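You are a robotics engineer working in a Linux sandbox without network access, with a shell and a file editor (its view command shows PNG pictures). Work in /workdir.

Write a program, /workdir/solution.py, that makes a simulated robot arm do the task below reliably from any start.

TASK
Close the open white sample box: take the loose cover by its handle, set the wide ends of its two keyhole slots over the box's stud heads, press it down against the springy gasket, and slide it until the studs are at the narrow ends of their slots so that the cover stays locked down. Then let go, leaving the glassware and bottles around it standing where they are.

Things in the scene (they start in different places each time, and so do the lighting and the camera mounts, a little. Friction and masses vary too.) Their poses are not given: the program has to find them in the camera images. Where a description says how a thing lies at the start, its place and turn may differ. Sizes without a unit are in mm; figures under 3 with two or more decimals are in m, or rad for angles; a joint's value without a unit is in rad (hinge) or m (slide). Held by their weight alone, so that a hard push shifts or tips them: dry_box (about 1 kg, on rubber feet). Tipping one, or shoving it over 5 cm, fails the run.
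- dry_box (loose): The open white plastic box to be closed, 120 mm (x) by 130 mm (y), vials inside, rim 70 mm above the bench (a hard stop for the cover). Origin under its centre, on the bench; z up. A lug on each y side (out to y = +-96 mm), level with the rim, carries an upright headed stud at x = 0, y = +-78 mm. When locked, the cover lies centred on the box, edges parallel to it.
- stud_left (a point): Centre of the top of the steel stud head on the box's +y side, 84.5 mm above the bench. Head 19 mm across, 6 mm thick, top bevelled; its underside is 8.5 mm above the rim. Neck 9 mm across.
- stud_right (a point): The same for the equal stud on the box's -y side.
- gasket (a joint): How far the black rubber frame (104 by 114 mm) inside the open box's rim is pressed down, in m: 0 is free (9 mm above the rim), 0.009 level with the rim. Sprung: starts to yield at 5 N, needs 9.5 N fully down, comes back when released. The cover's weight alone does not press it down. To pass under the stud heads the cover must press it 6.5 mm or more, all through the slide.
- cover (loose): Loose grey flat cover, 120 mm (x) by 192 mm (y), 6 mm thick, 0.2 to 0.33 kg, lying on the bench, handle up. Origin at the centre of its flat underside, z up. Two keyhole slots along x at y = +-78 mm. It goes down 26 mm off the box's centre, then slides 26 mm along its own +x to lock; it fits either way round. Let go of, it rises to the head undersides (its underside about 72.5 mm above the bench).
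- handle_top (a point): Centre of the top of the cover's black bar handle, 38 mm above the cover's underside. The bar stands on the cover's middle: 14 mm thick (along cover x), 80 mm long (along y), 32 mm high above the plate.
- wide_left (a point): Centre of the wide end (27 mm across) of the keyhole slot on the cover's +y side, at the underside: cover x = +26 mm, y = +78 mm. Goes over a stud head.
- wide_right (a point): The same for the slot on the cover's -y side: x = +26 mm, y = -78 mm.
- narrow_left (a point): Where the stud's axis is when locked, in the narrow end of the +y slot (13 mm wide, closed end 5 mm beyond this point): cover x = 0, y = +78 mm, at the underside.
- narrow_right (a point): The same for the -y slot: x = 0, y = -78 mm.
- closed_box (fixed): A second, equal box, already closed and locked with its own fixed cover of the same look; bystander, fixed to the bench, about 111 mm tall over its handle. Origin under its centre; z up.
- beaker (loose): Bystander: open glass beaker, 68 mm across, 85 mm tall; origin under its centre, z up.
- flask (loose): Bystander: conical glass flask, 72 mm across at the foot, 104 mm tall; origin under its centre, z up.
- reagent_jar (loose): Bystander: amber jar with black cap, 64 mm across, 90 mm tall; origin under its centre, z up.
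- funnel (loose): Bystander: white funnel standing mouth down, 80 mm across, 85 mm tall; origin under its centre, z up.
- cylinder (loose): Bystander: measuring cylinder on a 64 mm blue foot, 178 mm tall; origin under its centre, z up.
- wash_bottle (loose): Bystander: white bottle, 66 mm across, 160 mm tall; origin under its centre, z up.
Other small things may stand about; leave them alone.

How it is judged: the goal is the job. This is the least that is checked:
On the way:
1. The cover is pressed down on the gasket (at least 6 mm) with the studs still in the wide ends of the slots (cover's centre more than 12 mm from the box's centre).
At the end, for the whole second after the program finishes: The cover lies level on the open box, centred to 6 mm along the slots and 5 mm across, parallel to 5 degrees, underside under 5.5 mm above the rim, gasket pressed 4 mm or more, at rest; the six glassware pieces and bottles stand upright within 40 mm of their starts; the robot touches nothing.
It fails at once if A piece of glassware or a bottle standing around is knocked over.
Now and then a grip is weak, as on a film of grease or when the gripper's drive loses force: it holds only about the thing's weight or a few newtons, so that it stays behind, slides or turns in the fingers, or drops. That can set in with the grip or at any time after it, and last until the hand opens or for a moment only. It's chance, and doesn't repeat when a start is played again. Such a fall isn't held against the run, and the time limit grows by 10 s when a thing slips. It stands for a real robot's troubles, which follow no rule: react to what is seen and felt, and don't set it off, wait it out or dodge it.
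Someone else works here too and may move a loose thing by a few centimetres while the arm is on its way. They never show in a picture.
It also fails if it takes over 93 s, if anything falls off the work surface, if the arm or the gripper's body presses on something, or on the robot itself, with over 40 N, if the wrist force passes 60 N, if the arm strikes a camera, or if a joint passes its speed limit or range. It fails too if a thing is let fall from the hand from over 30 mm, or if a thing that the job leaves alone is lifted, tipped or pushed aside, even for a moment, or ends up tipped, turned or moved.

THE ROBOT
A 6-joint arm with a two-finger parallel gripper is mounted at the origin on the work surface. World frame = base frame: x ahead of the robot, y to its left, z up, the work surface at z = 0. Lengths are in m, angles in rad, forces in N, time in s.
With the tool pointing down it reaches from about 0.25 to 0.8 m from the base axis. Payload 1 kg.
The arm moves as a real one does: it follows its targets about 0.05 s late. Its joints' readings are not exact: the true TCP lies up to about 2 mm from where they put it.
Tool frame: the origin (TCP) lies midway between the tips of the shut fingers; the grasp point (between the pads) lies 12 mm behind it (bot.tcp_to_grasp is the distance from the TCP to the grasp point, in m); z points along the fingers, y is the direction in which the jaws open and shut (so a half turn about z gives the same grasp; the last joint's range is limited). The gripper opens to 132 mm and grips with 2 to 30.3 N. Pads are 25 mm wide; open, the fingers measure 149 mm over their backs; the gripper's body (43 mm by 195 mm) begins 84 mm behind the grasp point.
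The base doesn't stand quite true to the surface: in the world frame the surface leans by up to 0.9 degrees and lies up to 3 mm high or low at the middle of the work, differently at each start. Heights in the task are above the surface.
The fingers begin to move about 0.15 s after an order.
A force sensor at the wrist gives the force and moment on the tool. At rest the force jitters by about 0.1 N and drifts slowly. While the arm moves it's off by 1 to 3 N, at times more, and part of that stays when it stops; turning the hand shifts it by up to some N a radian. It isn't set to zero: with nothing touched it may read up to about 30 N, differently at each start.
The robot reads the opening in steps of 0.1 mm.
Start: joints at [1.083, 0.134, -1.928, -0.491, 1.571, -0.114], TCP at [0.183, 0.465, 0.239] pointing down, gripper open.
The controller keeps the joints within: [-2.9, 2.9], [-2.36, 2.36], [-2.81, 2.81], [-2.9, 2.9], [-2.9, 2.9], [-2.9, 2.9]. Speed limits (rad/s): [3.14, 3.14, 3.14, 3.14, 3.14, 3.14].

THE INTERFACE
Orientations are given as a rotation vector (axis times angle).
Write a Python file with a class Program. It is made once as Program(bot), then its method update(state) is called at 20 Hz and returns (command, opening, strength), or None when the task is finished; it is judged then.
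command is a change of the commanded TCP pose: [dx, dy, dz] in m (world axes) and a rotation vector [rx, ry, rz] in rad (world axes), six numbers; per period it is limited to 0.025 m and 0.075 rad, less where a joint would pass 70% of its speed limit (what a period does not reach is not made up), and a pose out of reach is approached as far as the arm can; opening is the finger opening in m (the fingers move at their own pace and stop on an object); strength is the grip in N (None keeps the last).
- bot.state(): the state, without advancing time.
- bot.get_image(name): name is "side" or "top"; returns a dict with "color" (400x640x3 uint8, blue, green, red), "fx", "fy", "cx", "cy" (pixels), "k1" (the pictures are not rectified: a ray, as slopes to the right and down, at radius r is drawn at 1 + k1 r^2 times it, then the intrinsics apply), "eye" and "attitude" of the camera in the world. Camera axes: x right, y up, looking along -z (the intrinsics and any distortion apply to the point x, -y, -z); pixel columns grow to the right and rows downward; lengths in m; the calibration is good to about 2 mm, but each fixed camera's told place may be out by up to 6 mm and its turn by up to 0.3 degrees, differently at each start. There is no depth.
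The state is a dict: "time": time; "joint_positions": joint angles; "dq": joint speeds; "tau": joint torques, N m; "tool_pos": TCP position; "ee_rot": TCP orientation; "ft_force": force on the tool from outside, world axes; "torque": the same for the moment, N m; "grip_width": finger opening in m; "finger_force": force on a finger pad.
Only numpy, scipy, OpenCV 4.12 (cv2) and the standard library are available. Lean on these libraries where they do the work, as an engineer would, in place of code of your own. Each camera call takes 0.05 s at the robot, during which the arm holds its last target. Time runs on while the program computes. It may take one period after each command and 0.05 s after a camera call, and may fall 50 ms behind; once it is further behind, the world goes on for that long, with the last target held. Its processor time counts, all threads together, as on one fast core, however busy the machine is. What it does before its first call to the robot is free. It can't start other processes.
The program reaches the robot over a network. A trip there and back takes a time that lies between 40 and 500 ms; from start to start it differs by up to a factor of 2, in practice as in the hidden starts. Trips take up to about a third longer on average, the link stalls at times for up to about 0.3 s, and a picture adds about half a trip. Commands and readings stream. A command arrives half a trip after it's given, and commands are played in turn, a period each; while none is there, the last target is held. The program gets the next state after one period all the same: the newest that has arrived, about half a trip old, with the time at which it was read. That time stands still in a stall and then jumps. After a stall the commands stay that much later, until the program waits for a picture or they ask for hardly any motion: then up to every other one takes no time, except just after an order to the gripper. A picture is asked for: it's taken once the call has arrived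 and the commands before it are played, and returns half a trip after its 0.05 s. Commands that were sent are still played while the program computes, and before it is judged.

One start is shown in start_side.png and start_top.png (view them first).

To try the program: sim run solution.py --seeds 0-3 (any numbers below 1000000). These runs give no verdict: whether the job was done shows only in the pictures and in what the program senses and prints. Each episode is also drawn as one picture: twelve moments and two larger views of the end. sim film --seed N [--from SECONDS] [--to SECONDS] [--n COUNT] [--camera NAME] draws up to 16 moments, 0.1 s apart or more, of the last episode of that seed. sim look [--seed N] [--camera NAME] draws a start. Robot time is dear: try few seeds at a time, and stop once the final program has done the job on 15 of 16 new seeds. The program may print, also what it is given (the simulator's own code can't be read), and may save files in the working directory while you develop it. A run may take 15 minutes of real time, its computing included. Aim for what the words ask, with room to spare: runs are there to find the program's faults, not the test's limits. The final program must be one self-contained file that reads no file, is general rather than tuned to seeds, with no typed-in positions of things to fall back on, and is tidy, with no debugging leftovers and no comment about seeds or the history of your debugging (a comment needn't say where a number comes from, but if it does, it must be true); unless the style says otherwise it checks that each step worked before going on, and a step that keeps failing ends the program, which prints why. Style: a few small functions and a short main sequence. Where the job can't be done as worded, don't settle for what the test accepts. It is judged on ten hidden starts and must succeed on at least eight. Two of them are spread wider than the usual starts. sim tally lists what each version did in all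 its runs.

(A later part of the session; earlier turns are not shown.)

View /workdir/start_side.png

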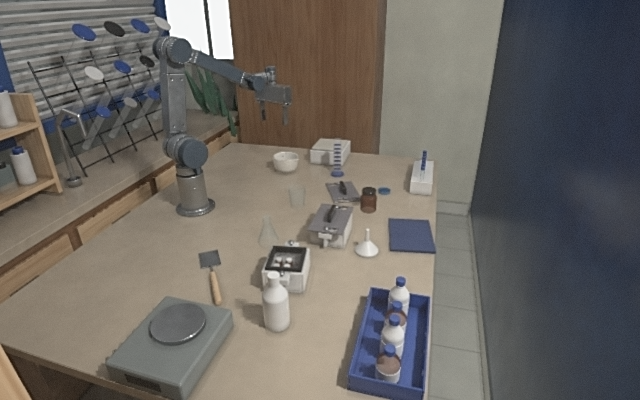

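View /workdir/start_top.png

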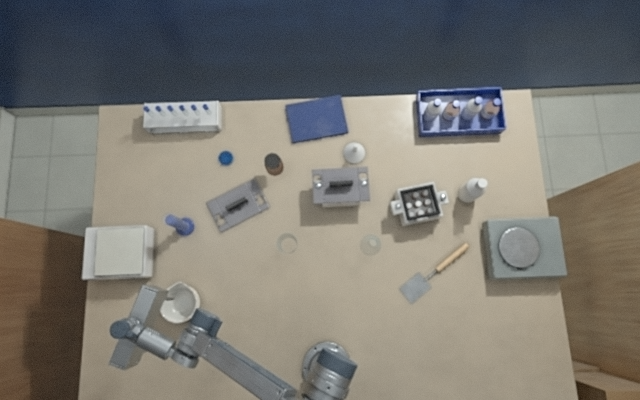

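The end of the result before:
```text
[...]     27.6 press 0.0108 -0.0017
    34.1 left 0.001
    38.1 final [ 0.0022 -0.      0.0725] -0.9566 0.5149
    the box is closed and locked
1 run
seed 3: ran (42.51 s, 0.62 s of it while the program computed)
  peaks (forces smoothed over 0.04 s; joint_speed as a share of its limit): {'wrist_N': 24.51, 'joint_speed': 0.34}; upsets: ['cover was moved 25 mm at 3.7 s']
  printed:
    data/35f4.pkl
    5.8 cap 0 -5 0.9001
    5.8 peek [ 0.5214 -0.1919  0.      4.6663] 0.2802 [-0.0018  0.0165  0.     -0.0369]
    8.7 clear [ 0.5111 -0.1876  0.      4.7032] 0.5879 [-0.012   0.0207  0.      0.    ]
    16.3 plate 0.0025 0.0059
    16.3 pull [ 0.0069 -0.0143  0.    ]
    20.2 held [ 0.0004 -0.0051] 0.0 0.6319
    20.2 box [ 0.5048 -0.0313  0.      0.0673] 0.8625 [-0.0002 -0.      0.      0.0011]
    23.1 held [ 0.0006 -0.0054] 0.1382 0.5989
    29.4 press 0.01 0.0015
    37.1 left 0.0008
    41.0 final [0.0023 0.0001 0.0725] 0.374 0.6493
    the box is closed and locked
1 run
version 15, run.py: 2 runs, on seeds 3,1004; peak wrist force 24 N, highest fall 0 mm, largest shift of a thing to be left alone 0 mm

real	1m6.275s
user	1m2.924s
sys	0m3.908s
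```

```bash
cd /workdir; sim run solution.py --seeds 2000-2007 | grep -v "printed:\|drawn"; sim tally | grep "^version" | tail -1; sim run solution.py --seeds 2008-2015 | grep -v "printed:\|drawn"; sim tally | grep "^version" | tail -1; python3 - <<'E'
import cv2,glob,numpy as np
T=[]
for s in range(2000,2016):
    im=cv2.imread(glob.glob('pics/film_*_%d.png'%s)[0]); t=cv2.resize(im[675+130:675+320,120:490],None,fx=1.75,fy=1.75,interpolation=cv2.INTER_CUBIC)
    cv2.putText(t,str(s),(5,20),0,.7,(0,0,255),2);T.append(t)
T+=[T[0]*0]*2
cv2.imwrite('z.png',np.vstack([np.hstack(T[i:i+3]) for i in range(0,18,3)]))
E
```

View /workdir/z.png

```text
seed 2000: ran (44.85 s, 0.9 s of it while the program computed)
  peaks (forces smoothed over 0.04 s; joint_speed as a share of its limit): {'wrist_N': 29.67, 'joint_speed': 0.43}; upsets: ['cover was moved 18 mm at 4.5 s']
    the box is closed and locked
seed 2001: ran (39.47 s, 0.88 s of it while the program computed)
  peaks (forces smoothed over 0.04 s; joint_speed as a share of its limit): {'wrist_N': 24.0, 'joint_speed': 0.4}
    the box is closed and locked
seed 2002: ran (44.49 s, 0.87 s of it while the program computed)
  peaks (forces smoothed over 0.04 s; joint_speed as a share of its limit): {'wrist_N': 23.53, 'joint_speed': 0.43}
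    the box is closed and locked
seed 2003: stopped at 93.01 s: out of time (93.01 s, 0.88 s of it while the program computed)
  peaks (forces smoothed over 0.04 s; joint_speed as a share of its limit): {'wrist_N': 14.27, 'joint_speed': 0.43}
    try failed: the cover rests on the studs, not on the gasket
    try failed: the cover sits askew in the fingers
    try failed: the cover stopped well above the rim
seed 2004: ran (44.42 s, 0.69 s of it while the program computed)
  peaks (forces smoothed over 0.04 s; joint_speed as a share of its limit): {'wrist_N': 19.91, 'joint_speed': 0.35}; upsets: ['cover was moved 35 mm at 3.1 s']
    the box is closed and locked
seed 2005: ran (51.62 s, 1.04 s of it while the program computed)
  peaks (forces smoothed over 0.04 s; joint_speed as a share of its limit): {'wrist_N': 22.74, 'joint_speed': 0.36}; upsets: ['cover was moved 27 mm at 6.2 s']
    the box is closed and locked
seed 2006: ran (49.39 s, 1.05 s of it while the program computed)
  peaks (forces smoothed over 0.04 s; joint_speed as a share of its limit): {'wrist_N': 30.42, 'joint_speed': 0.34}; upsets: ['cover was moved 24 mm at 5.4 s']
    the box is closed and locked
seed 2007: ran (46.88 s, 0.64 s of it while the program computed)
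  peaks (forces smoothed over 0.04 s; joint_speed as a share of its limit): {'wrist_N': 23.77, 'joint_speed': 0.32}; upsets: ['cover was moved 34 mm at 5.4 s']
    the box is closed and locked
8 run
version 16, solution.py as it stands: 8 runs, on seeds 2000-2007; peak wrist force 30 N, highest fall 0 mm, largest shift of a thing to be left alone 0 mm
seed 2008: ran (36.11 s, 0.81 s of it while the program computed)
  peaks (forces smoothed over 0.04 s; joint_speed as a share of its limit): {'wrist_N': 21.61, 'joint_speed': 0.45}
    the box is closed and locked
seed 2009: ran (46.74 s, 0.84 s of it while the program computed)
  peaks (forces smoothed over 0.04 s; joint_speed as a share of its limit): {'wrist_N': 28.28, 'joint_speed': 0.42}; upsets: ['cover was moved 31 mm at 3.9 s']
    the box is closed and locked
seed 2010: ran (41.93 s, 0.85 s of it while the program computed)
  peaks (forces smoothed over 0.04 s; joint_speed as a share of its limit): {'wrist_N': 26.02, 'joint_speed': 0.37}
    the box is closed and locked
seed 2011: ran (45.78 s, 0.74 s of it while the program computed)
  peaks (forces smoothed over 0.04 s; joint_speed as a share of its limit): {'wrist_N': 23.59, 'joint_speed': 0.34}; upsets: ['cover was moved 30 mm at 3.6 s']
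    the box is closed and locked
seed 2012: ran (41.84 s, 0.54 s of it while the program computed)
  peaks (forces smoothed over 0.04 s; joint_speed as a share of its limit): {'wrist_N': 25.03, 'joint_speed': 0.42}
    the box is closed and locked
seed 2013: ran (45.2 s, 0.71 s of it while the program computed)
  peaks (forces smoothed over 0.04 s; joint_speed as a share of its limit): {'wrist_N': 25.54, 'joint_speed': 0.25}; upsets: ['cover was moved 24 mm at 4.3 s']
    the box is closed and locked
seed 2014: ran (42.42 s, 0.68 s of it while the program computed)
  peaks (forces smoothed over 0.04 s; joint_speed as a share of its limit): {'wrist_N': 24.49, 'joint_speed': 0.29}; upsets: ['cover was moved 28 mm at 3.0 s']
    the box is closed and locked
seed 2015: ran (46.52 s, 0.71 s of it while the program computed)
  peaks (forces smoothed over 0.04 s; joint_speed as a share of its limit): {'wrist_N': 21.35, 'joint_speed': 0.23}; upsets: ['cover was moved 31 mm at 4.6 s']
    the box is closed and locked
8 run
version 16, solution.py as it stands: 16 runs, on seeds 2000-2015; peak wrist force 30 N, highest fall 0 mm, largest shift of a thing to be left alone 0 mm
```

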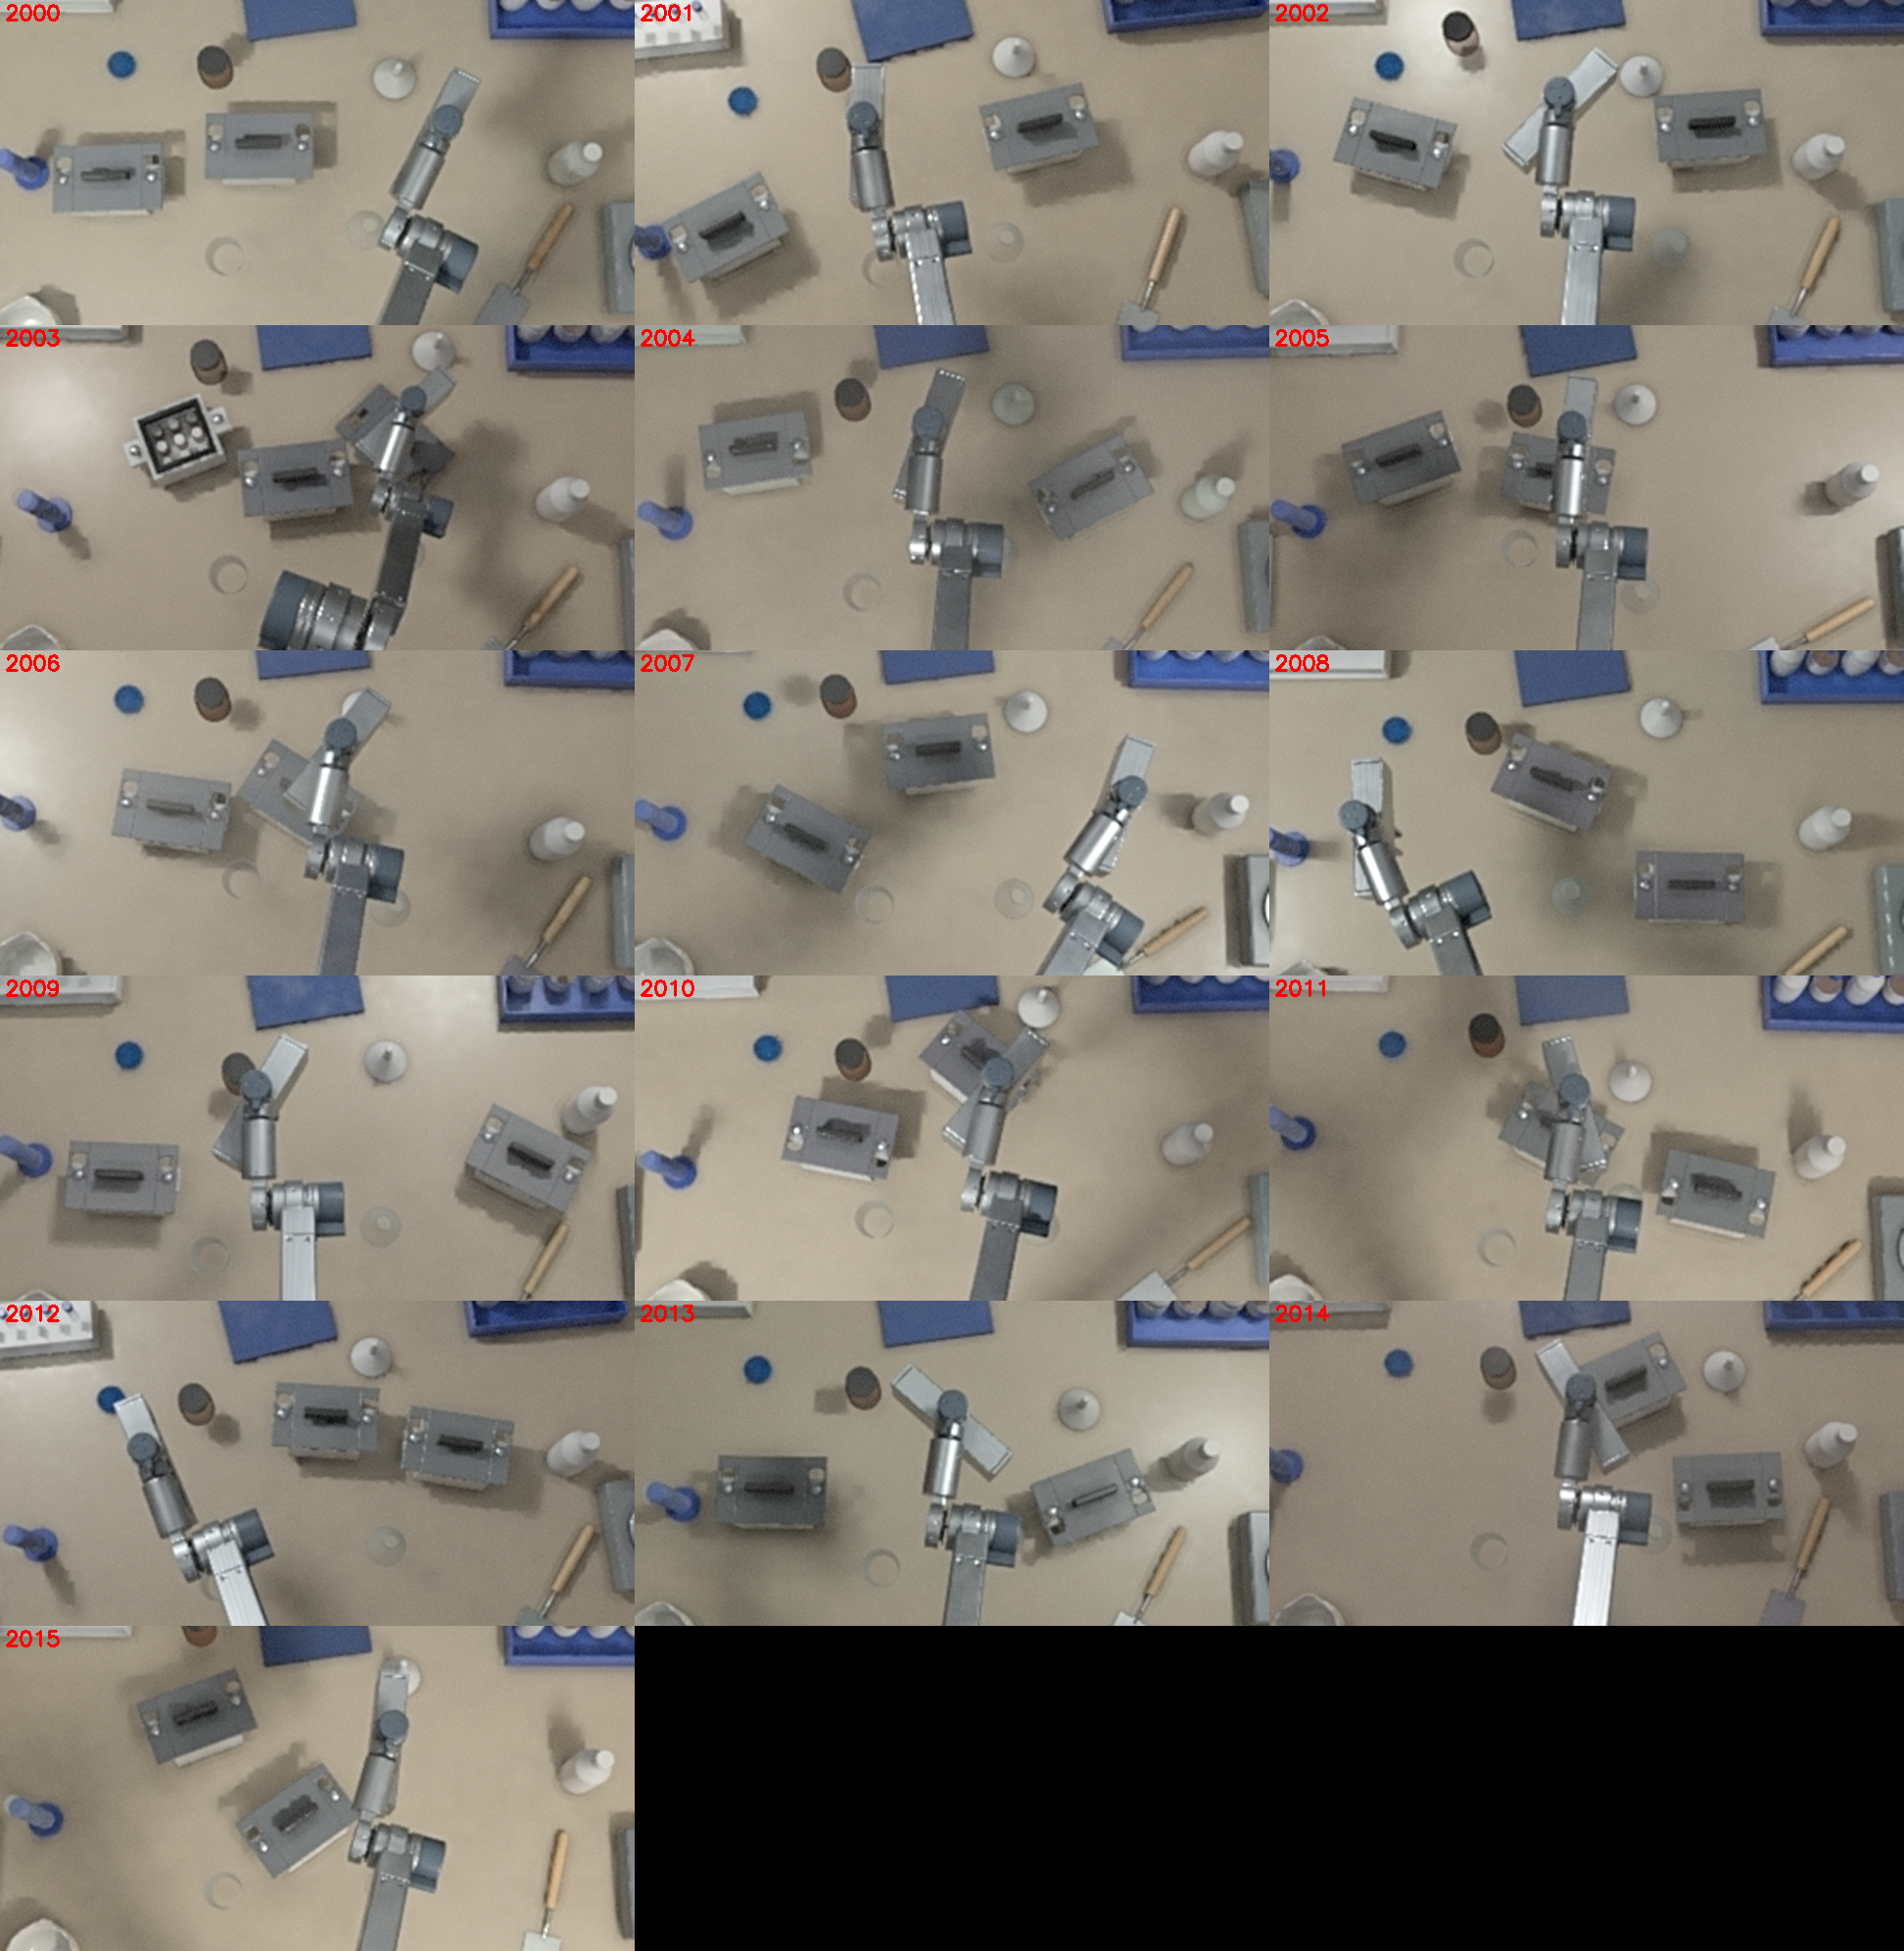

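```bash
cd /workdir && sim tally; grep -v '^\s*log(' src.py | diff - solution.py && echo same; wc -l solution.py; python3 -m py_compile solution.py && echo ok; grep -n -i -E 'seed|debug|pickle|open\(|imwrite|log\(' solution.py
```

```bash
cd /workdir && sed -n 1,330p solution.py
```

```bash
cd /workdir && sed -n 331,700p solution.py
```

```text
versions 1-4: 14 runs
version 5, run.py: 8 runs, on seeds 7-14; peak wrist force 31 N, highest fall 0 mm, largest shift of a thing to be left alone 0 mm
version 6, run.py: 7 runs, on seeds 7-13; peak wrist force 27 N, highest fall 0 mm, largest shift of a thing to be left alone 0 mm
version 7, run.py: 6 runs, on seeds 7-12; peak wrist force 28 N, highest fall 0 mm, largest shift of a thing to be left alone 0 mm
version 8, run.py: 3 runs, on seeds 8-10; peak wrist force 25 N, highest fall 6 mm, largest shift of a thing to be left alone 0 mm
version 9, run.py: 5 runs, on seeds 9,55-58; peak wrist force 26 N, highest fall 4 mm, largest shift of a thing to be left alone 0 mm
version 10, solution.py: 16 runs, on seeds 1000-1015; peak wrist force 38 N, highest fall 0 mm, largest shift of a thing to be left alone 6 mm
version 11, run.py: 1 runs, on seeds 1009; peak wrist force 31 N, highest fall 0 mm, largest shift of a thing to be left alone 0 mm
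version 12, run.py: 1 runs, on seeds 1006; peak wrist force 25 N, highest fall 0 mm, largest shift of a thing to be left alone 0 mm
version 13, run.py: 1 runs, on seeds 1010; peak wrist force 23 N, highest fall 0 mm, largest shift of a thing to be left alone 0 mm
version 14, run.py: 1 runs, on seeds 1004; peak wrist force 23 N, highest fall 0 mm, largest shift of a thing to be left alone 6 mm
version 15, run.py: 2 runs, on seeds 3,1004; peak wrist force 24 N, highest fall 0 mm, largest shift of a thing to be left alone 0 mm
version 16, solution.py as it stands: 16 runs, on seeds 2000-2015; peak wrist force 30 N, highest fall 0 mm, largest shift of a thing to be left alone 0 mm
same
650 solution.py
ok
101:        self.warmth = np.log((red + 10) / (blue + 10))      # unchanged by shadows
```

```text
"""Close the open sample box with its keyhole cover.

The top camera finds the box and the cover by their edges. Its calibration error is measured on
the wrist for the grasp, and cancels at the box because the held cover is lined up as both appear
in that camera. Heights are found by touch.
Poses are (x, y, z, yaw). Steps are generators that yield one command per period.
"""
import cv2
import numpy as np
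from scipy.optimize import least_squares
from scipy.signal import fftconvolve
from scipy.spatial.transform import Rotation

RIM = 0.070             # box rim above the bench
GASKET = 0.009          # free gasket above the rim
LOCKED = 0.0725         # underside of a locked cover above the bench
PLATE = 0.006           # cover thickness
HANDLE = 0.014          # handle thickness
SLIDE = 0.026           # from the wide to the narrow end of a slot
STUD_Y = 0.078
CAP_Z = 0.242           # the blue cap on the wrist, above the TCP
CAP_RADIUS = 0.019

DT = 0.05
CARRY_Z = 0.215         # TCP height at which the held cover clears the tallest bottle
PEEK = 0.085            # TCP above the cover for the last look at it
HOVER = 0.040           # held cover above the rim while it is lined up
OPENING = 0.056
GRIP = 30.0
PRESS = 15.0            # holds the cover on the rim; the gasket takes 9.5 N of it
WIGGLE = 0.005          # commanded to each side; the arm's give takes up most of it
WRIST = 2.75            # usable turn of the last joint to each side
ATTEMPTS = 4

CELL = 0.004            # search grid
BENCH = np.arange(0.12, 0.85, CELL), np.arange(-0.66, 0.66, CELL)
ANY_YAW = np.radians(np.arange(0, 360, 4))
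UP = np.array([0.0, 0.0, 1.0])
TOOL_DOWN = np.array([[0.0, 1, 0], [1, 0, 0], [0, 0, -1]])      # jaws along x at yaw 0


class Trouble(Exception):
    """A step did not work."""


def turn(yaw):
    return Rotation.from_rotvec(yaw * UP).as_matrix()


def wrap(angle, period=2 * np.pi):
    return (angle + period / 2) % period - period / 2


# ---------------------------------------------------------------- edge models
# A row is one edge point: x, y, outward normal x, y, z of the wall's foot and top,
# and +1 if the part is darker than its surroundings or -1 if it is brighter.

def walls(corners, foot, top, sign=1):
    rows = []
    for a, b in zip(np.array(corners), np.array(corners[1:])):
        length = np.linalg.norm(b - a)
        along = (b - a) / length
        for t in np.linspace(CELL, length - CELL, int(length / CELL)):
            rows.append([*(a + t * along), along[1], -along[0], foot, top, sign])
    return np.array(rows)


def block(x, y, foot, top):
    return walls([(x, -y), (x, y), (-x, y), (-x, -y), (x, -y)], foot, top)


def wide_end(y):
    angles = np.radians(np.arange(-135, 136, 22.5))
    return np.array([[SLIDE + 0.0135 * c, y + 0.0135 * s, -c, -s, 0, PLATE, 1]
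                     for c, s in zip(np.cos(angles), np.sin(angles))])


LUG = np.array([(0.024, 0.065), (0.024, 0.096), (-0.024, 0.096), (-0.024, 0.065)])
COVER = np.vstack([block(0.060, 0.096, 0, PLATE), wide_end(STUD_Y), wide_end(-STUD_Y)])
COVER_ON_BOX = COVER[COVER[:, 0] < 0.059]       # the gasket's edge would be taken for the leading one
BOX = np.vstack([block(0.052, 0.057, RIM, RIM + GASKET),
                 walls(LUG, RIM - 0.01, RIM, -1), walls(-LUG, RIM - 0.01, RIM, -1)])


# ---------------------------------------------------------------- vision

def grid(xs, ys, z):
    x, y = np.meshgrid(xs, ys, indexing="ij")
    return np.dstack([x, y, np.full_like(x, z)])


class View:
    """One camera picture, sampled at world points."""

    def __init__(self, shot):
        self.shot = shot
        self.eye = np.asarray(shot["eye"])
        self.axes = Rotation.from_rotvec(shot["attitude"]).as_matrix()
        blue, _, red = cv2.split(shot["color"].astype(np.float32))
        self.tone = red / np.median(self.sample(red, grid(*BENCH, 0)[::5, ::5]))
        self.warmth = np.log((red + 10) / (blue + 10))      # unchanged by shadows

    def sample(self, image, points):
        shot, p = self.shot, (points - self.eye) @ self.axes
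        x, y = p[..., 0] / -p[..., 2], p[..., 1] / p[..., 2]
        k = 1 + shot["k1"] * (x * x + y * y)
        u, v = shot["cx"] + shot["fx"] * k * x, shot["cy"] + shot["fy"] * k * y
        return cv2.remap(image, u.astype(np.float32), v.astype(np.float32), cv2.INTER_CUBIC,
                         borderMode=cv2.BORDER_REPLICATE)

    def at_height(self, points, z):
        """Where the rays through the points meet height z."""
        rays = points - self.eye
        return self.eye + rays * ((z - self.eye[2]) / rays[..., 2])[..., None]

    def silhouette(self, model, pose):
        rot = turn(pose[3])[:, :2]
        points, normals = model[:, :2] @ rot.T + pose[:3], model[:, 2:4] @ rot.T
        facing = np.sum((self.eye - points) * normals, axis=1) > 0
        points[:, 2] += np.where(facing, model[:, 4], model[:, 5])
        return points, normals


def search(view, model, z, area, yaws, avoid=None):
    """The pose whose edge directions agree best with the picture, and that agreement (up to 1)."""
    image = view.tone if model is BOX else view.tone + 2 * view.warmth
    points = grid(*area, z + model[0, 5])
    half = int(0.116 / CELL)
    padded = [axis[0] + CELL * np.arange(-half, len(axis) + half) for axis in area]
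    flat = view.sample(image, grid(*padded, z + model[0, 5]))
    dx, dy = np.gradient(cv2.GaussianBlur(flat, (0, 0), 0.8))
    slope = (dx + 1j * dy) / (np.hypot(dx, dy) + 0.02)
    kernels = np.zeros((len(yaws), 2 * half + 1, 2 * half + 1), np.complex64)
    for kernel, yaw in zip(kernels, yaws):
        cells = half - np.rint(model[:, :2] @ turn(yaw)[:2, :2].T / CELL).astype(int)
        normals = (model[:, 2] + 1j * model[:, 3]) * np.exp(1j * yaw) * model[:, 6]
        np.add.at(kernel, tuple(cells.T), normals.conj() / len(model))
    scores = np.vstack([fftconvolve(slope[None], kernels[k:k + 6], "valid", axes=(1, 2)).real.copy()
                        for k in range(0, len(kernels), 6)])
    if avoid is not None:
        seen_at = view.at_height(avoid[:3], points[0, 0, 2])
        scores[:, np.linalg.norm(points - seen_at, axis=2) < 0.05] = 0
    k, i, j = np.unravel_index(scores.argmax(), scores.shape)
    return np.array([*points[i, j, :2], z, yaws[k]]), scores[k, i, j]


def refine(view, model, pose, reaches=(0.008, 0.005, 0.004)):
    """Sub-pixel edge fit. Returns the pose and the share of edge points that support it."""
    z, values = pose[2], np.array([pose[0], pose[1], pose[3], 0.0])     # last: edge shift by blur
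    for reach in reaches:
        points, normals = view.silhouette(model, np.r_[values[:2], z, values[2]])
        offsets = np.arange(-reach, reach + 1e-6, 0.00025)
        rays, step = points[:, None] + offsets[:, None] * normals[:, None], 0.002 * normals[:, None]
        rise = (view.sample(view.tone, rays + step) - view.sample(view.tone, rays - step)) * model[:, 6:]
        best, strength = rise.argmax(1), rise.max(1)
        found = (best > 0) & (best < len(offsets) - 1) & (strength > 0.03)
        edges = points + offsets[best, None] * normals
        weight = found * np.clip(strength / 0.10, 0, 1)

        def misfit(v):
            p, n = view.silhouette(model, np.r_[v[:2], z, v[2]])
            return np.sum((view.at_height(edges, p[:, 2]) - p) * n, axis=1) - v[3] * model[:, 6]

        values = least_squares(lambda v: 1000 * np.r_[weight * misfit(v), v[3]], values,
                               loss="soft_l1" if reach > 0.006 else "cauchy", f_scale=0.8,
                               x_scale=[0.001, 0.001, 0.01, 0.001], max_nfev=15).x
    return np.r_[values[:2], z, values[2]], np.mean(found & (np.abs(misfit(values)) < 0.0018))


def track(view, model, guess, shift, twist, avoid=None):
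    """Look for a thing within a shift and a twist of a guess. Returns its pose and support."""
    span = CELL * np.arange(-round(shift / CELL), round(shift / CELL) + 1)
    yaws = guess[3] + 0.06 * np.arange(-round(twist / 0.06), round(twist / 0.06) + 1)
    pose, _ = search(view, model, guess[2], (guess[0] + span, guess[1] + span), yaws, avoid)
    return refine(view, model, pose)


def find_box(view):
    pose, score = search(view, BOX, 0, BENCH, ANY_YAW[:45])
    if score < 0.55:
        raise Trouble("the open box is not in sight")
    return refine(view, BOX, pose)[0]


def open_slots(view, cover):
    """How much bench shows through the slots. Studs fill those of the closed box."""
    along = np.linspace(0, SLIDE, 6)
    slot, plate = (view.sample(view.warmth, grid(xs, [-STUD_Y, STUD_Y], PLATE / 2) @ turn(cover[3]).T
                               + cover[:3]).mean() for xs in (along, -0.018 - along))
    return slot - plate


def find_covers(view):
    """The loose cover and the look-alike on the closed box, both as if they lay on the bench."""
    first = search(view, COVER, 0, BENCH, ANY_YAW)
    second = search(view, COVER, 0, BENCH, ANY_YAW, avoid=first[0])
    fits = [(refine(view, COVER, pose)[0], score) for pose, score in (first, second)]
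    fits.sort(key=lambda fit: -fit[1] - 2 * open_slots(view, fit[0]))
    return fits[0][0], fits[1][0]


def find_fallen(view, box, closed, yaw):
    """The cover after it has left the hand: on the bench, or on the open box at about the given yaw."""
    cover, score = search(view, COVER, 0, BENCH, ANY_YAW, avoid=closed)
    if score > 0.66 and gap(view.at_height(cover[:3], RIM), box, y=0.065) > 0:
        return refine(view, COVER, cover)[0]
    cover, support = track(view, COVER_ON_BOX, np.r_[box[:2], RIM + GASKET, yaw], 0.06, 0.6)
    if support < 0.4 or track(view, BOX, box, 0.008, 0.06)[1] > 0.6:
        raise Trouble("the cover is not seen lying flat anywhere")
    return cover


def camera_offset(view, tcp):
    """Where the camera shows the wrist's blue cap, less where it is."""
    span = 0.001 * np.arange(-45, 46)
    blueness = np.clip(-view.sample(view.warmth, grid(tcp[0] + span, tcp[1] + span, tcp[2] + CAP_Z)), 0.05, 0.3)
    disc = np.float32(np.hypot(*np.meshgrid(span, span)) < CAP_RADIUS)[20:-20, 20:-20]
    _, score, _, (j, i) = cv2.minMaxLoc(cv2.matchTemplate(blueness, disc, cv2.TM_CCOEFF_NORMED))
    return 0.001 * (np.array([i, j]) - 20) if score > 0.65 else np.zeros(2)


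def shortfall(view, cover):
    """How far a cover on the box still has to slide, going by the black gasket that shows ahead of it."""
    xs = np.arange(0.040, 0.090, 0.001)
    strip = grid(xs, np.linspace(-0.040, 0.040, 21), 0) @ turn(cover[3]).T + cover[:3]
    tone = np.median(view.sample(view.tone, strip), axis=1)
    if tone.min() > min(0.38, 0.65 * tone[0]):
        return 0.0
    return np.clip(xs[np.gradient(tone).argmax()] - 0.052, 0.006, SLIDE)


def overhangs(view, box, closed):
    """Points on the outlines of the open box and of the closed box's cover."""
    lid = np.r_[view.at_height(closed[:3], LOCKED), closed[3]]
    return np.vstack([view.silhouette(BOX, box)[0], view.silhouette(COVER, lid)[0]])


def gap(points, pose, x=0.060, y=0.096):
    """Distance of points from the rectangle of half sizes x, y at a pose."""
    local = np.abs((points - pose[:3]) @ turn(pose[3]))[..., :2]
    return np.linalg.norm(np.maximum(local - (x, y), 0), axis=-1)


def find_clutter(view, box, cover):
    """Points at rim height where something grey, white, blue or amber shows, besides box and cover."""
    points = grid(*BENCH, RIM)
    warmth = view.sample(cv2.GaussianBlur(view.warmth, (0, 0), 1), points)
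    bench = np.median(warmth[gap(points, box) < 0.15])
    floor = view.at_height(points, 0)
    own = np.min([gap(points, box, y=0.065), gap(floor, box, y=0.065), gap(points, box, x=0.024),
                  gap(floor, box, x=0.024), gap(floor, cover)], axis=0) < 0.010
    amber = (warmth > bench + 0.06) & (view.sample(view.tone, points) < 0.75)
    return points[((warmth < bench - 0.06) | amber) & ~own]


# ---------------------------------------------------------------- arm

def wrist_middle(place):
    """The yaw that puts the last joint in the middle of its range when the TCP is at a place."""
    return np.arctan2(place[1], place[0]) - 0.11 - np.pi / 2


class Arm:
    """Streams commands and keeps count of the commanded pose, which runs ahead of the readings."""

    def __init__(self, bot):
        self.bot, self.state = bot, bot.state()
        self.target = self.pos.copy()
        self.rot = Rotation.from_rotvec(self.state["ee_rot"])
        jaws = self.rot.as_matrix()[:, 1]
        self.yaw = np.arctan2(jaws[1], jaws[0])
        self.opening = OPENING
        self.zero = np.zeros(3)

    @property
    def pos(self):
        return np.asarray(self.state["tool_pos"])

    @property
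    def force(self):
        return np.asarray(self.state["ft_force"]) - self.zero

    @property
    def holding(self):
        return abs(self.state["grip_width"] - HANDLE) < 0.002

    def command(self, target, yaw=None):
        self.yaw = self.yaw if yaw is None else yaw
        rot = Rotation.from_matrix(turn(self.yaw) @ TOOL_DOWN)
        change = np.r_[target - self.target, (rot * self.rot.inv()).as_rotvec()]
        self.target, self.rot = np.array(target), rot
        return change, self.opening, GRIP

    def hold(self, seconds):
        for _ in range(round(seconds / DT)):
            yield self.command(self.target)

    def wait(self, done, seconds=2.5):
        for _ in range(round(seconds / DT)):
            if done():
                return
            yield self.command(self.target)

    def move(self, goal, yaw=None):
        """A smooth move that swings about the base, with the wrist kept within its range."""
        yaw = self.yaw if yaw is None else wrist_middle(goal) + wrap(yaw - wrist_middle(goal))
        start, end = (np.array([np.hypot(p[0], p[1]), np.arctan2(p[1], p[0]), p[2], a])
                      for p, a in ((self.target, self.yaw), (goal, yaw)))
        change = end - start
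        length = np.linalg.norm(change[:3] * (1, max(start[0], end[0]), 1))
        seconds = max(0.2, np.sqrt(5 * length), length / 0.29, abs(change[3]) / 0.85,
                      abs(change[3] - change[1]) / 1.2)
        steps = int(np.ceil(seconds / DT))
        for phase in np.pi * np.arange(1, steps + 1) / steps:
            radius, azimuth, z, angle = start + change * (1 - np.cos(phase)) / 2
            yield self.command(np.array([radius * np.cos(azimuth), radius * np.sin(azimuth), z]), angle)

    def move_z(self, z):
        yield from self.move(np.r_[self.target[:2], z])

    def look(self):
        yield from self.hold(0.2)
        view = View(self.bot.get_image("top"))
        self.state = self.bot.state()
        if np.linalg.norm(self.pos - self.target) > 0.004:      # a command was cut short
            self.target = self.pos.copy()
        return view

    def tare(self):
        """Wait until the arm has caught up, then take the free force reading as zero."""
```

```text
        yield from self.wait(lambda: np.linalg.norm(self.pos - self.target) < 0.0025)
        readings = []
        for _ in range(6):
            yield self.command(self.target)
            readings.append(self.state["ft_force"])
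        self.zero = np.mean(readings[2:], axis=0)

    def feel_down(self, limit, floor):
        """Descend to a force limit. Returns the heights of the first touch and of the stop."""
        yield from self.tare()
        touched = self.pos[2]
        while self.force[2] < limit:
            if self.pos[2] < floor or self.target[2] < self.pos[2] - 0.02:
                raise Trouble("felt nothing on the way down")
            if self.force[2] < 3.5:
                touched = self.pos[2]
            # The readings are late, so a bounded lead over them is what bounds the force.
            step = np.clip(self.target[2] - self.pos[2] + 0.0045, 0.0015 * DT, 0.009 * DT)
            yield self.command(self.target - step * UP)
        return touched, self.pos[2]

    def release(self, opening=HANDLE + 0.008):
        """Open only a little by default: fingertips that rest on the plate would drag it along."""
        self.opening = opening
        yield from self.hold(0.2)
        yield from self.wait(lambda: self.state["grip_width"] > self.opening - 0.001)

    def grip(self):
        self.opening = 0.0
        yield from self.wait(lambda: self.state["grip_width"] < HANDLE + 0.001)
        yield from self.hold(0.3)
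        if not self.holding:
            raise Trouble("the fingers did not close on the handle")


# ---------------------------------------------------------------- the job

def heading(yaw):
    return turn(yaw)[:, 0]


def entry_pose(box, yaw):
    """Where a cover of this yaw has its wide ends over the studs."""
    return np.r_[box[:3] - SLIDE * heading(yaw), yaw]


def pull_out(cover, before, overhangs):
    """A shift along the bench that frees the cover: back from whatever it may have been moved
    against, then out from under anything that overhangs it."""
    pose, back = cover.copy(), (before - cover)[:2]
    pose[:2] += back * 0.012 / max(np.linalg.norm(back), 0.012)
    for _ in range(25):
        near = overhangs[gap(overhangs, pose) < 0.012]
        if len(near) == 0:
            break
        away = pose[:2] - near[:, :2].mean(axis=0)
        pose[:2] += 0.002 * away / np.linalg.norm(away)
    return pose[:3] - cover[:3]


class Program:
    def __init__(self, bot):
        self.arm = Arm(bot)
        self.home = self.arm.target.copy()
        self.box = self.cover = self.closed = self.clutter = None
        self.flip = 0.0             # tool yaw less cover yaw: 0 or pi
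        self.plate_z = None         # TCP height at which the fingertips meet the cover on the bench
        self.bench_z = None         # TCP height at which the held cover meets the bench
        self.offset = np.zeros(2)   # the cover as seen, less the TCP that holds it
        self.freeing = np.zeros(3)  # shift of the cover before it is lifted
        self.pick_pose = None
        self.steps = self.run()

    def update(self, state):
        self.arm.state = state
        return next(self.steps, None)

    def best_entry(self, flip):
        """The cost and pose of the clearer, reachable one of the two ways onto the box."""
        options = []
        for yaw in (self.box[3], self.box[3] + np.pi):
            pose = entry_pose(self.box, yaw)
            wrist = abs(wrap(yaw + flip - wrist_middle(pose)))
            crowding = np.exp(-gap(self.clutter, pose) / 0.008).sum()
            options.append((crowding + wrist + 10 * (wrist > 2.1) + 1000 * (wrist > WRIST - 0.1), pose))
        return min(options, key=lambda option: option[0])

    def rise(self):
        if self.arm.target[2] < CARRY_Z - 0.001:
            yield from self.arm.move_z(CARRY_Z)

    def look_past(self, place, yaw=None):
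        """Take a picture from where the arm does not hide a place."""
        arm = self.arm
        yield from self.rise()
        radius = np.clip(np.hypot(*place[:2]), 0.42, 0.55)
        azimuth = np.arctan2(place[1], place[0])
        side = 1 if np.arctan2(arm.target[1], arm.target[0]) > azimuth else -1
        if abs(azimuth) > 0.35:
            side = -np.sign(azimuth)
        goal = radius * heading(azimuth + side * 0.27 / radius) + CARRY_Z * UP
        if yaw is None:
            wrist = arm.yaw - wrist_middle(arm.target)
        else:
            wrist = wrap(yaw - wrist_middle(place)) + wrist_middle(place) - wrist_middle(goal)
        yield from arm.move(goal, wrist_middle(goal) + np.clip(wrist, -WRIST, WRIST))
        return (yield from arm.look())

    def update_box(self, view):
        """Find the box again. Returns how far it has moved."""
        before = self.box
        seen, support = track(view, BOX, before, 0.08, 0.6)
        self.box = seen if support > 0.45 else find_box(view)
        return np.linalg.norm((self.box - before)[:2]) + STUD_Y * abs(wrap(self.box[3] - before[3], np.pi))

    def survey(self):
        """Find everything, with the arm out of the way."""
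        arm = self.arm
        if self.closed is None:
            view = yield from arm.look()
            self.box = find_box(view)
            self.cover, self.closed = find_covers(view)
            self.clutter = find_clutter(view, self.box, self.cover)
            return
        yaw = arm.yaw - self.flip
        yield from arm.release(OPENING)
        yield from self.rise()
        yield from arm.move(self.home, wrist_middle(self.home))
        view = yield from arm.look()
        self.cover = find_fallen(view, self.box, self.closed, yaw)

    def reach(self, height):
        """Go over the cover and down to a height above it."""
        arm, place, yaw = self.arm, self.cover[:2] - self.offset, self.cover[3] + self.flip
        arm.opening = OPENING
        if arm.target[2] > CARRY_Z - 0.001:
            yield from arm.move(np.r_[place, CARRY_Z], yaw)
        yield from arm.move(np.r_[place, self.cover[2] + height], yaw)

    def grasp(self):
        """Feel for the plate and grip the handle just above it. Returns the plate's TCP height."""
        arm = self.arm
        _, plate = yield from arm.feel_down(6, floor=self.cover[2] - 0.014)
        yield from arm.move_z(plate + 0.003)
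        yield from arm.hold(0.2)
        yield from arm.grip()
        return plate

    def approach(self):
        """Bring the open fingers down beside the handle, with a last look on the way."""
        arm = self.arm

        def cost(flip):
            wrist = abs(wrap(self.cover[3] + flip - wrist_middle(self.cover)))
            return self.best_entry(flip)[0] + wrist + 1000 * (wrist > WRIST - 0.25)

        self.flip = min((0, np.pi), key=cost)
        before, on_bench = self.cover, self.cover[2] == 0
        model = COVER if on_bench else COVER_ON_BOX
        yield from self.reach(PEEK)
        view = yield from arm.look()
        self.offset = camera_offset(view, arm.pos)
        seen, support = track(view, model, self.cover, 0.06, 0.3, avoid=self.closed)
        if support < 0.45 or np.linalg.norm((seen - self.cover)[:2]) > 0.003:      # moved, or hidden
            view = yield from self.look_past(self.cover)
            seen, support = track(view, model, self.cover, 0.08, 0.7, avoid=self.closed)
            if support < 0.4:
                raise Trouble("the cover is no longer where it was")
            self.cover = seen
        self.freeing = on_bench * pull_out(self.cover, before, overhangs(view, self.box, self.closed))
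        yield from self.reach(0.022 if self.plate_z is None else 0.040)

    def lift(self):
        arm = self.arm
        plate = yield from self.grasp()
        if self.plate_z is None:
            self.plate_z = plate
        self.bench_z = self.plate_z + arm.pos[2] - plate
        if self.freeing.any():
            yield from arm.move(arm.target + self.freeing + 0.004 * UP)
            self.freeing = np.zeros(3)
        self.pick_pose = np.r_[arm.target, arm.yaw]
        yield from self.rise()
        if not arm.holding:
            raise Trouble("the cover stayed behind")

    def put_back(self):
        """Lay the cover down where it was lifted, to take a fresh grip."""
        arm = self.arm
        yield from self.rise()
        yield from arm.move(np.r_[self.pick_pose[:2], CARRY_Z], self.pick_pose[3])
        yield from arm.move_z(self.pick_pose[2] + 0.028)
        _, stopped = yield from arm.feel_down(8, floor=self.pick_pose[2] - 0.015)
        yield from arm.move_z(stopped + 0.002)
        yield from arm.release()
        yield from arm.move_z(stopped + 0.006)
        arm.opening = OPENING

    def held_cover(self, offset):
        """Where the held cover should appear, given its offset from the TCP."""
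        arm = self.arm
        if not arm.holding:
            raise Trouble("the cover slipped out of the fingers")
        return np.r_[arm.pos[:2] + offset, arm.pos[2] - self.bench_z, arm.yaw - self.flip]

    def line_up(self):
        """Bring the wide ends over the studs."""
        arm = self.arm
        yaw = self.best_entry(self.flip)[1][3]
        view = yield from self.look_past(self.box, yaw + self.flip)
        guess = self.held_cover(0)
        seen, support = track(view, COVER, guess, 0.044, 0)
        if support < 0.3 or abs(seen[3] - guess[3]) > 0.04:
            raise Trouble("the cover sits askew in the fingers")
        offset = seen[:2] - arm.pos[:2]
        self.update_box(view)
        entry = entry_pose(self.box, yaw + wrap(self.box[3] - yaw, np.pi))
        yield from arm.move(np.r_[entry[:2] - offset, CARRY_Z], entry[3] + self.flip)
        yield from arm.move_z(self.bench_z + RIM + HOVER)
        view = yield from arm.look()
        seen, support = refine(view, COVER, self.held_cover(offset), (0.005, 0.004))
        if support > 0.4:
            offset = seen[:2] - arm.pos[:2]
        yield from arm.move(arm.target + np.r_[entry[:2] - offset - arm.pos[:2], 0])
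        self.offset = offset

    def press(self):
        """Press the cover onto the rim. Returns how far it gave way after the first touch."""
        arm = self.arm
        expected = self.bench_z + RIM
        touched, stopped = yield from arm.feel_down(13, floor=expected - 0.020)
        yield from arm.move_z(stopped - 0.002)
        if stopped > expected + 0.011:
            raise Trouble("the cover stopped well above the rim")
        return touched - stopped

    def slide(self, direction, distance):
        """Slide to the end of the slots while pressing down, then let go.

        A sideways wiggle at the slots' mouths keeps the studs from catching there and dragging the box.
        """
        arm = self.arm
        across = np.cross(UP, direction)
        end = arm.target + (distance + 0.002) * direction
        phase = 0.0
        for _ in range(round(12 / DT)):
            if not arm.holding:
                print("the grip has given way; gripping again")
                yield from arm.move(arm.target - ((arm.target - arm.pos) @ direction) * direction)
                yield from arm.release(0.045)
                yield from arm.grip()
            left = (end - arm.pos) @ direction
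            if left < 0.001 or -arm.force @ direction > 30:
                break
            wiggle = 0.0
            if phase > 0 or 0.013 < left < 0.027:
                wiggle = WIGGLE * (np.sin(2 * np.pi * (phase + 1) / 16) - np.sin(2 * np.pi * phase / 16))
                phase = (phase + 1) % 16
            speed = (np.clip(0.9 * left, 0.002, 0.005) * direction
                     + 0.00015 * np.clip(arm.force[2] - PRESS, -8, 4) * UP)
            yield arm.command(arm.target + speed * DT + wiggle * across)
        yield from arm.move(arm.pos + 0.003 * UP)
        yield from arm.hold(0.2)
        yield from arm.release()

    def inspect(self):
        """Find the cover on the box. Returns how far it is from locked."""
        yaw = self.arm.yaw - self.flip
        guess = np.r_[self.arm.pos[:2] + self.offset, LOCKED, yaw]
        view = yield from self.look_past(self.box)
        self.cover, support = track(view, COVER_ON_BOX, guess, 0.032, 0.2)
        if support < 0.3:
            raise Trouble("the cover was let go on the box, but is not seen there")
        return shortfall(view, self.cover)

    def take_cover(self):
        """Get the cover in hand. If it is there already, a try has failed with this grip."""
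        if not self.arm.holding:
            yield from self.survey()
            yield from self.approach()
        elif self.update_box((yield from self.look_past(self.box))) > 0.004:
            return      # the box had been moved, so the grip was not to blame
        else:
            yield from self.put_back()
        yield from self.lift()

    def seat(self):
        """Get the cover over the studs and down on the rim."""
        for _ in range(ATTEMPTS):
            try:
                yield from self.take_cover()
                yield from self.line_up()
                if (yield from self.press()) < 0.005:
                    raise Trouble("the cover rests on the studs, not on the gasket")
                return
            except Trouble as why:
                print(f"try failed: {why}")
        raise Trouble(f"the cover was not on the box after {ATTEMPTS} tries")

    def lock(self):
        """Slide the seated cover home, taking hold of it again if it is seen to have stopped short."""
        distance = SLIDE
        for _ in range(ATTEMPTS):
            yield from self.slide(heading(self.arm.yaw - self.flip), distance)
            distance = yield from self.inspect()
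            if distance == 0:
                return
            print(f"the cover stopped {1000 * distance:.0f} mm short")
            yield from self.reach(0.028)
            yield from self.grasp()
            yield from self.press()
        raise Trouble(f"the cover was not locked after {ATTEMPTS} tries")

    def run(self):
        try:
            yield from self.seat()
            yield from self.lock()
            print("the box is closed and locked")
        except Trouble as why:
            print(f"stopping: {why}")
```

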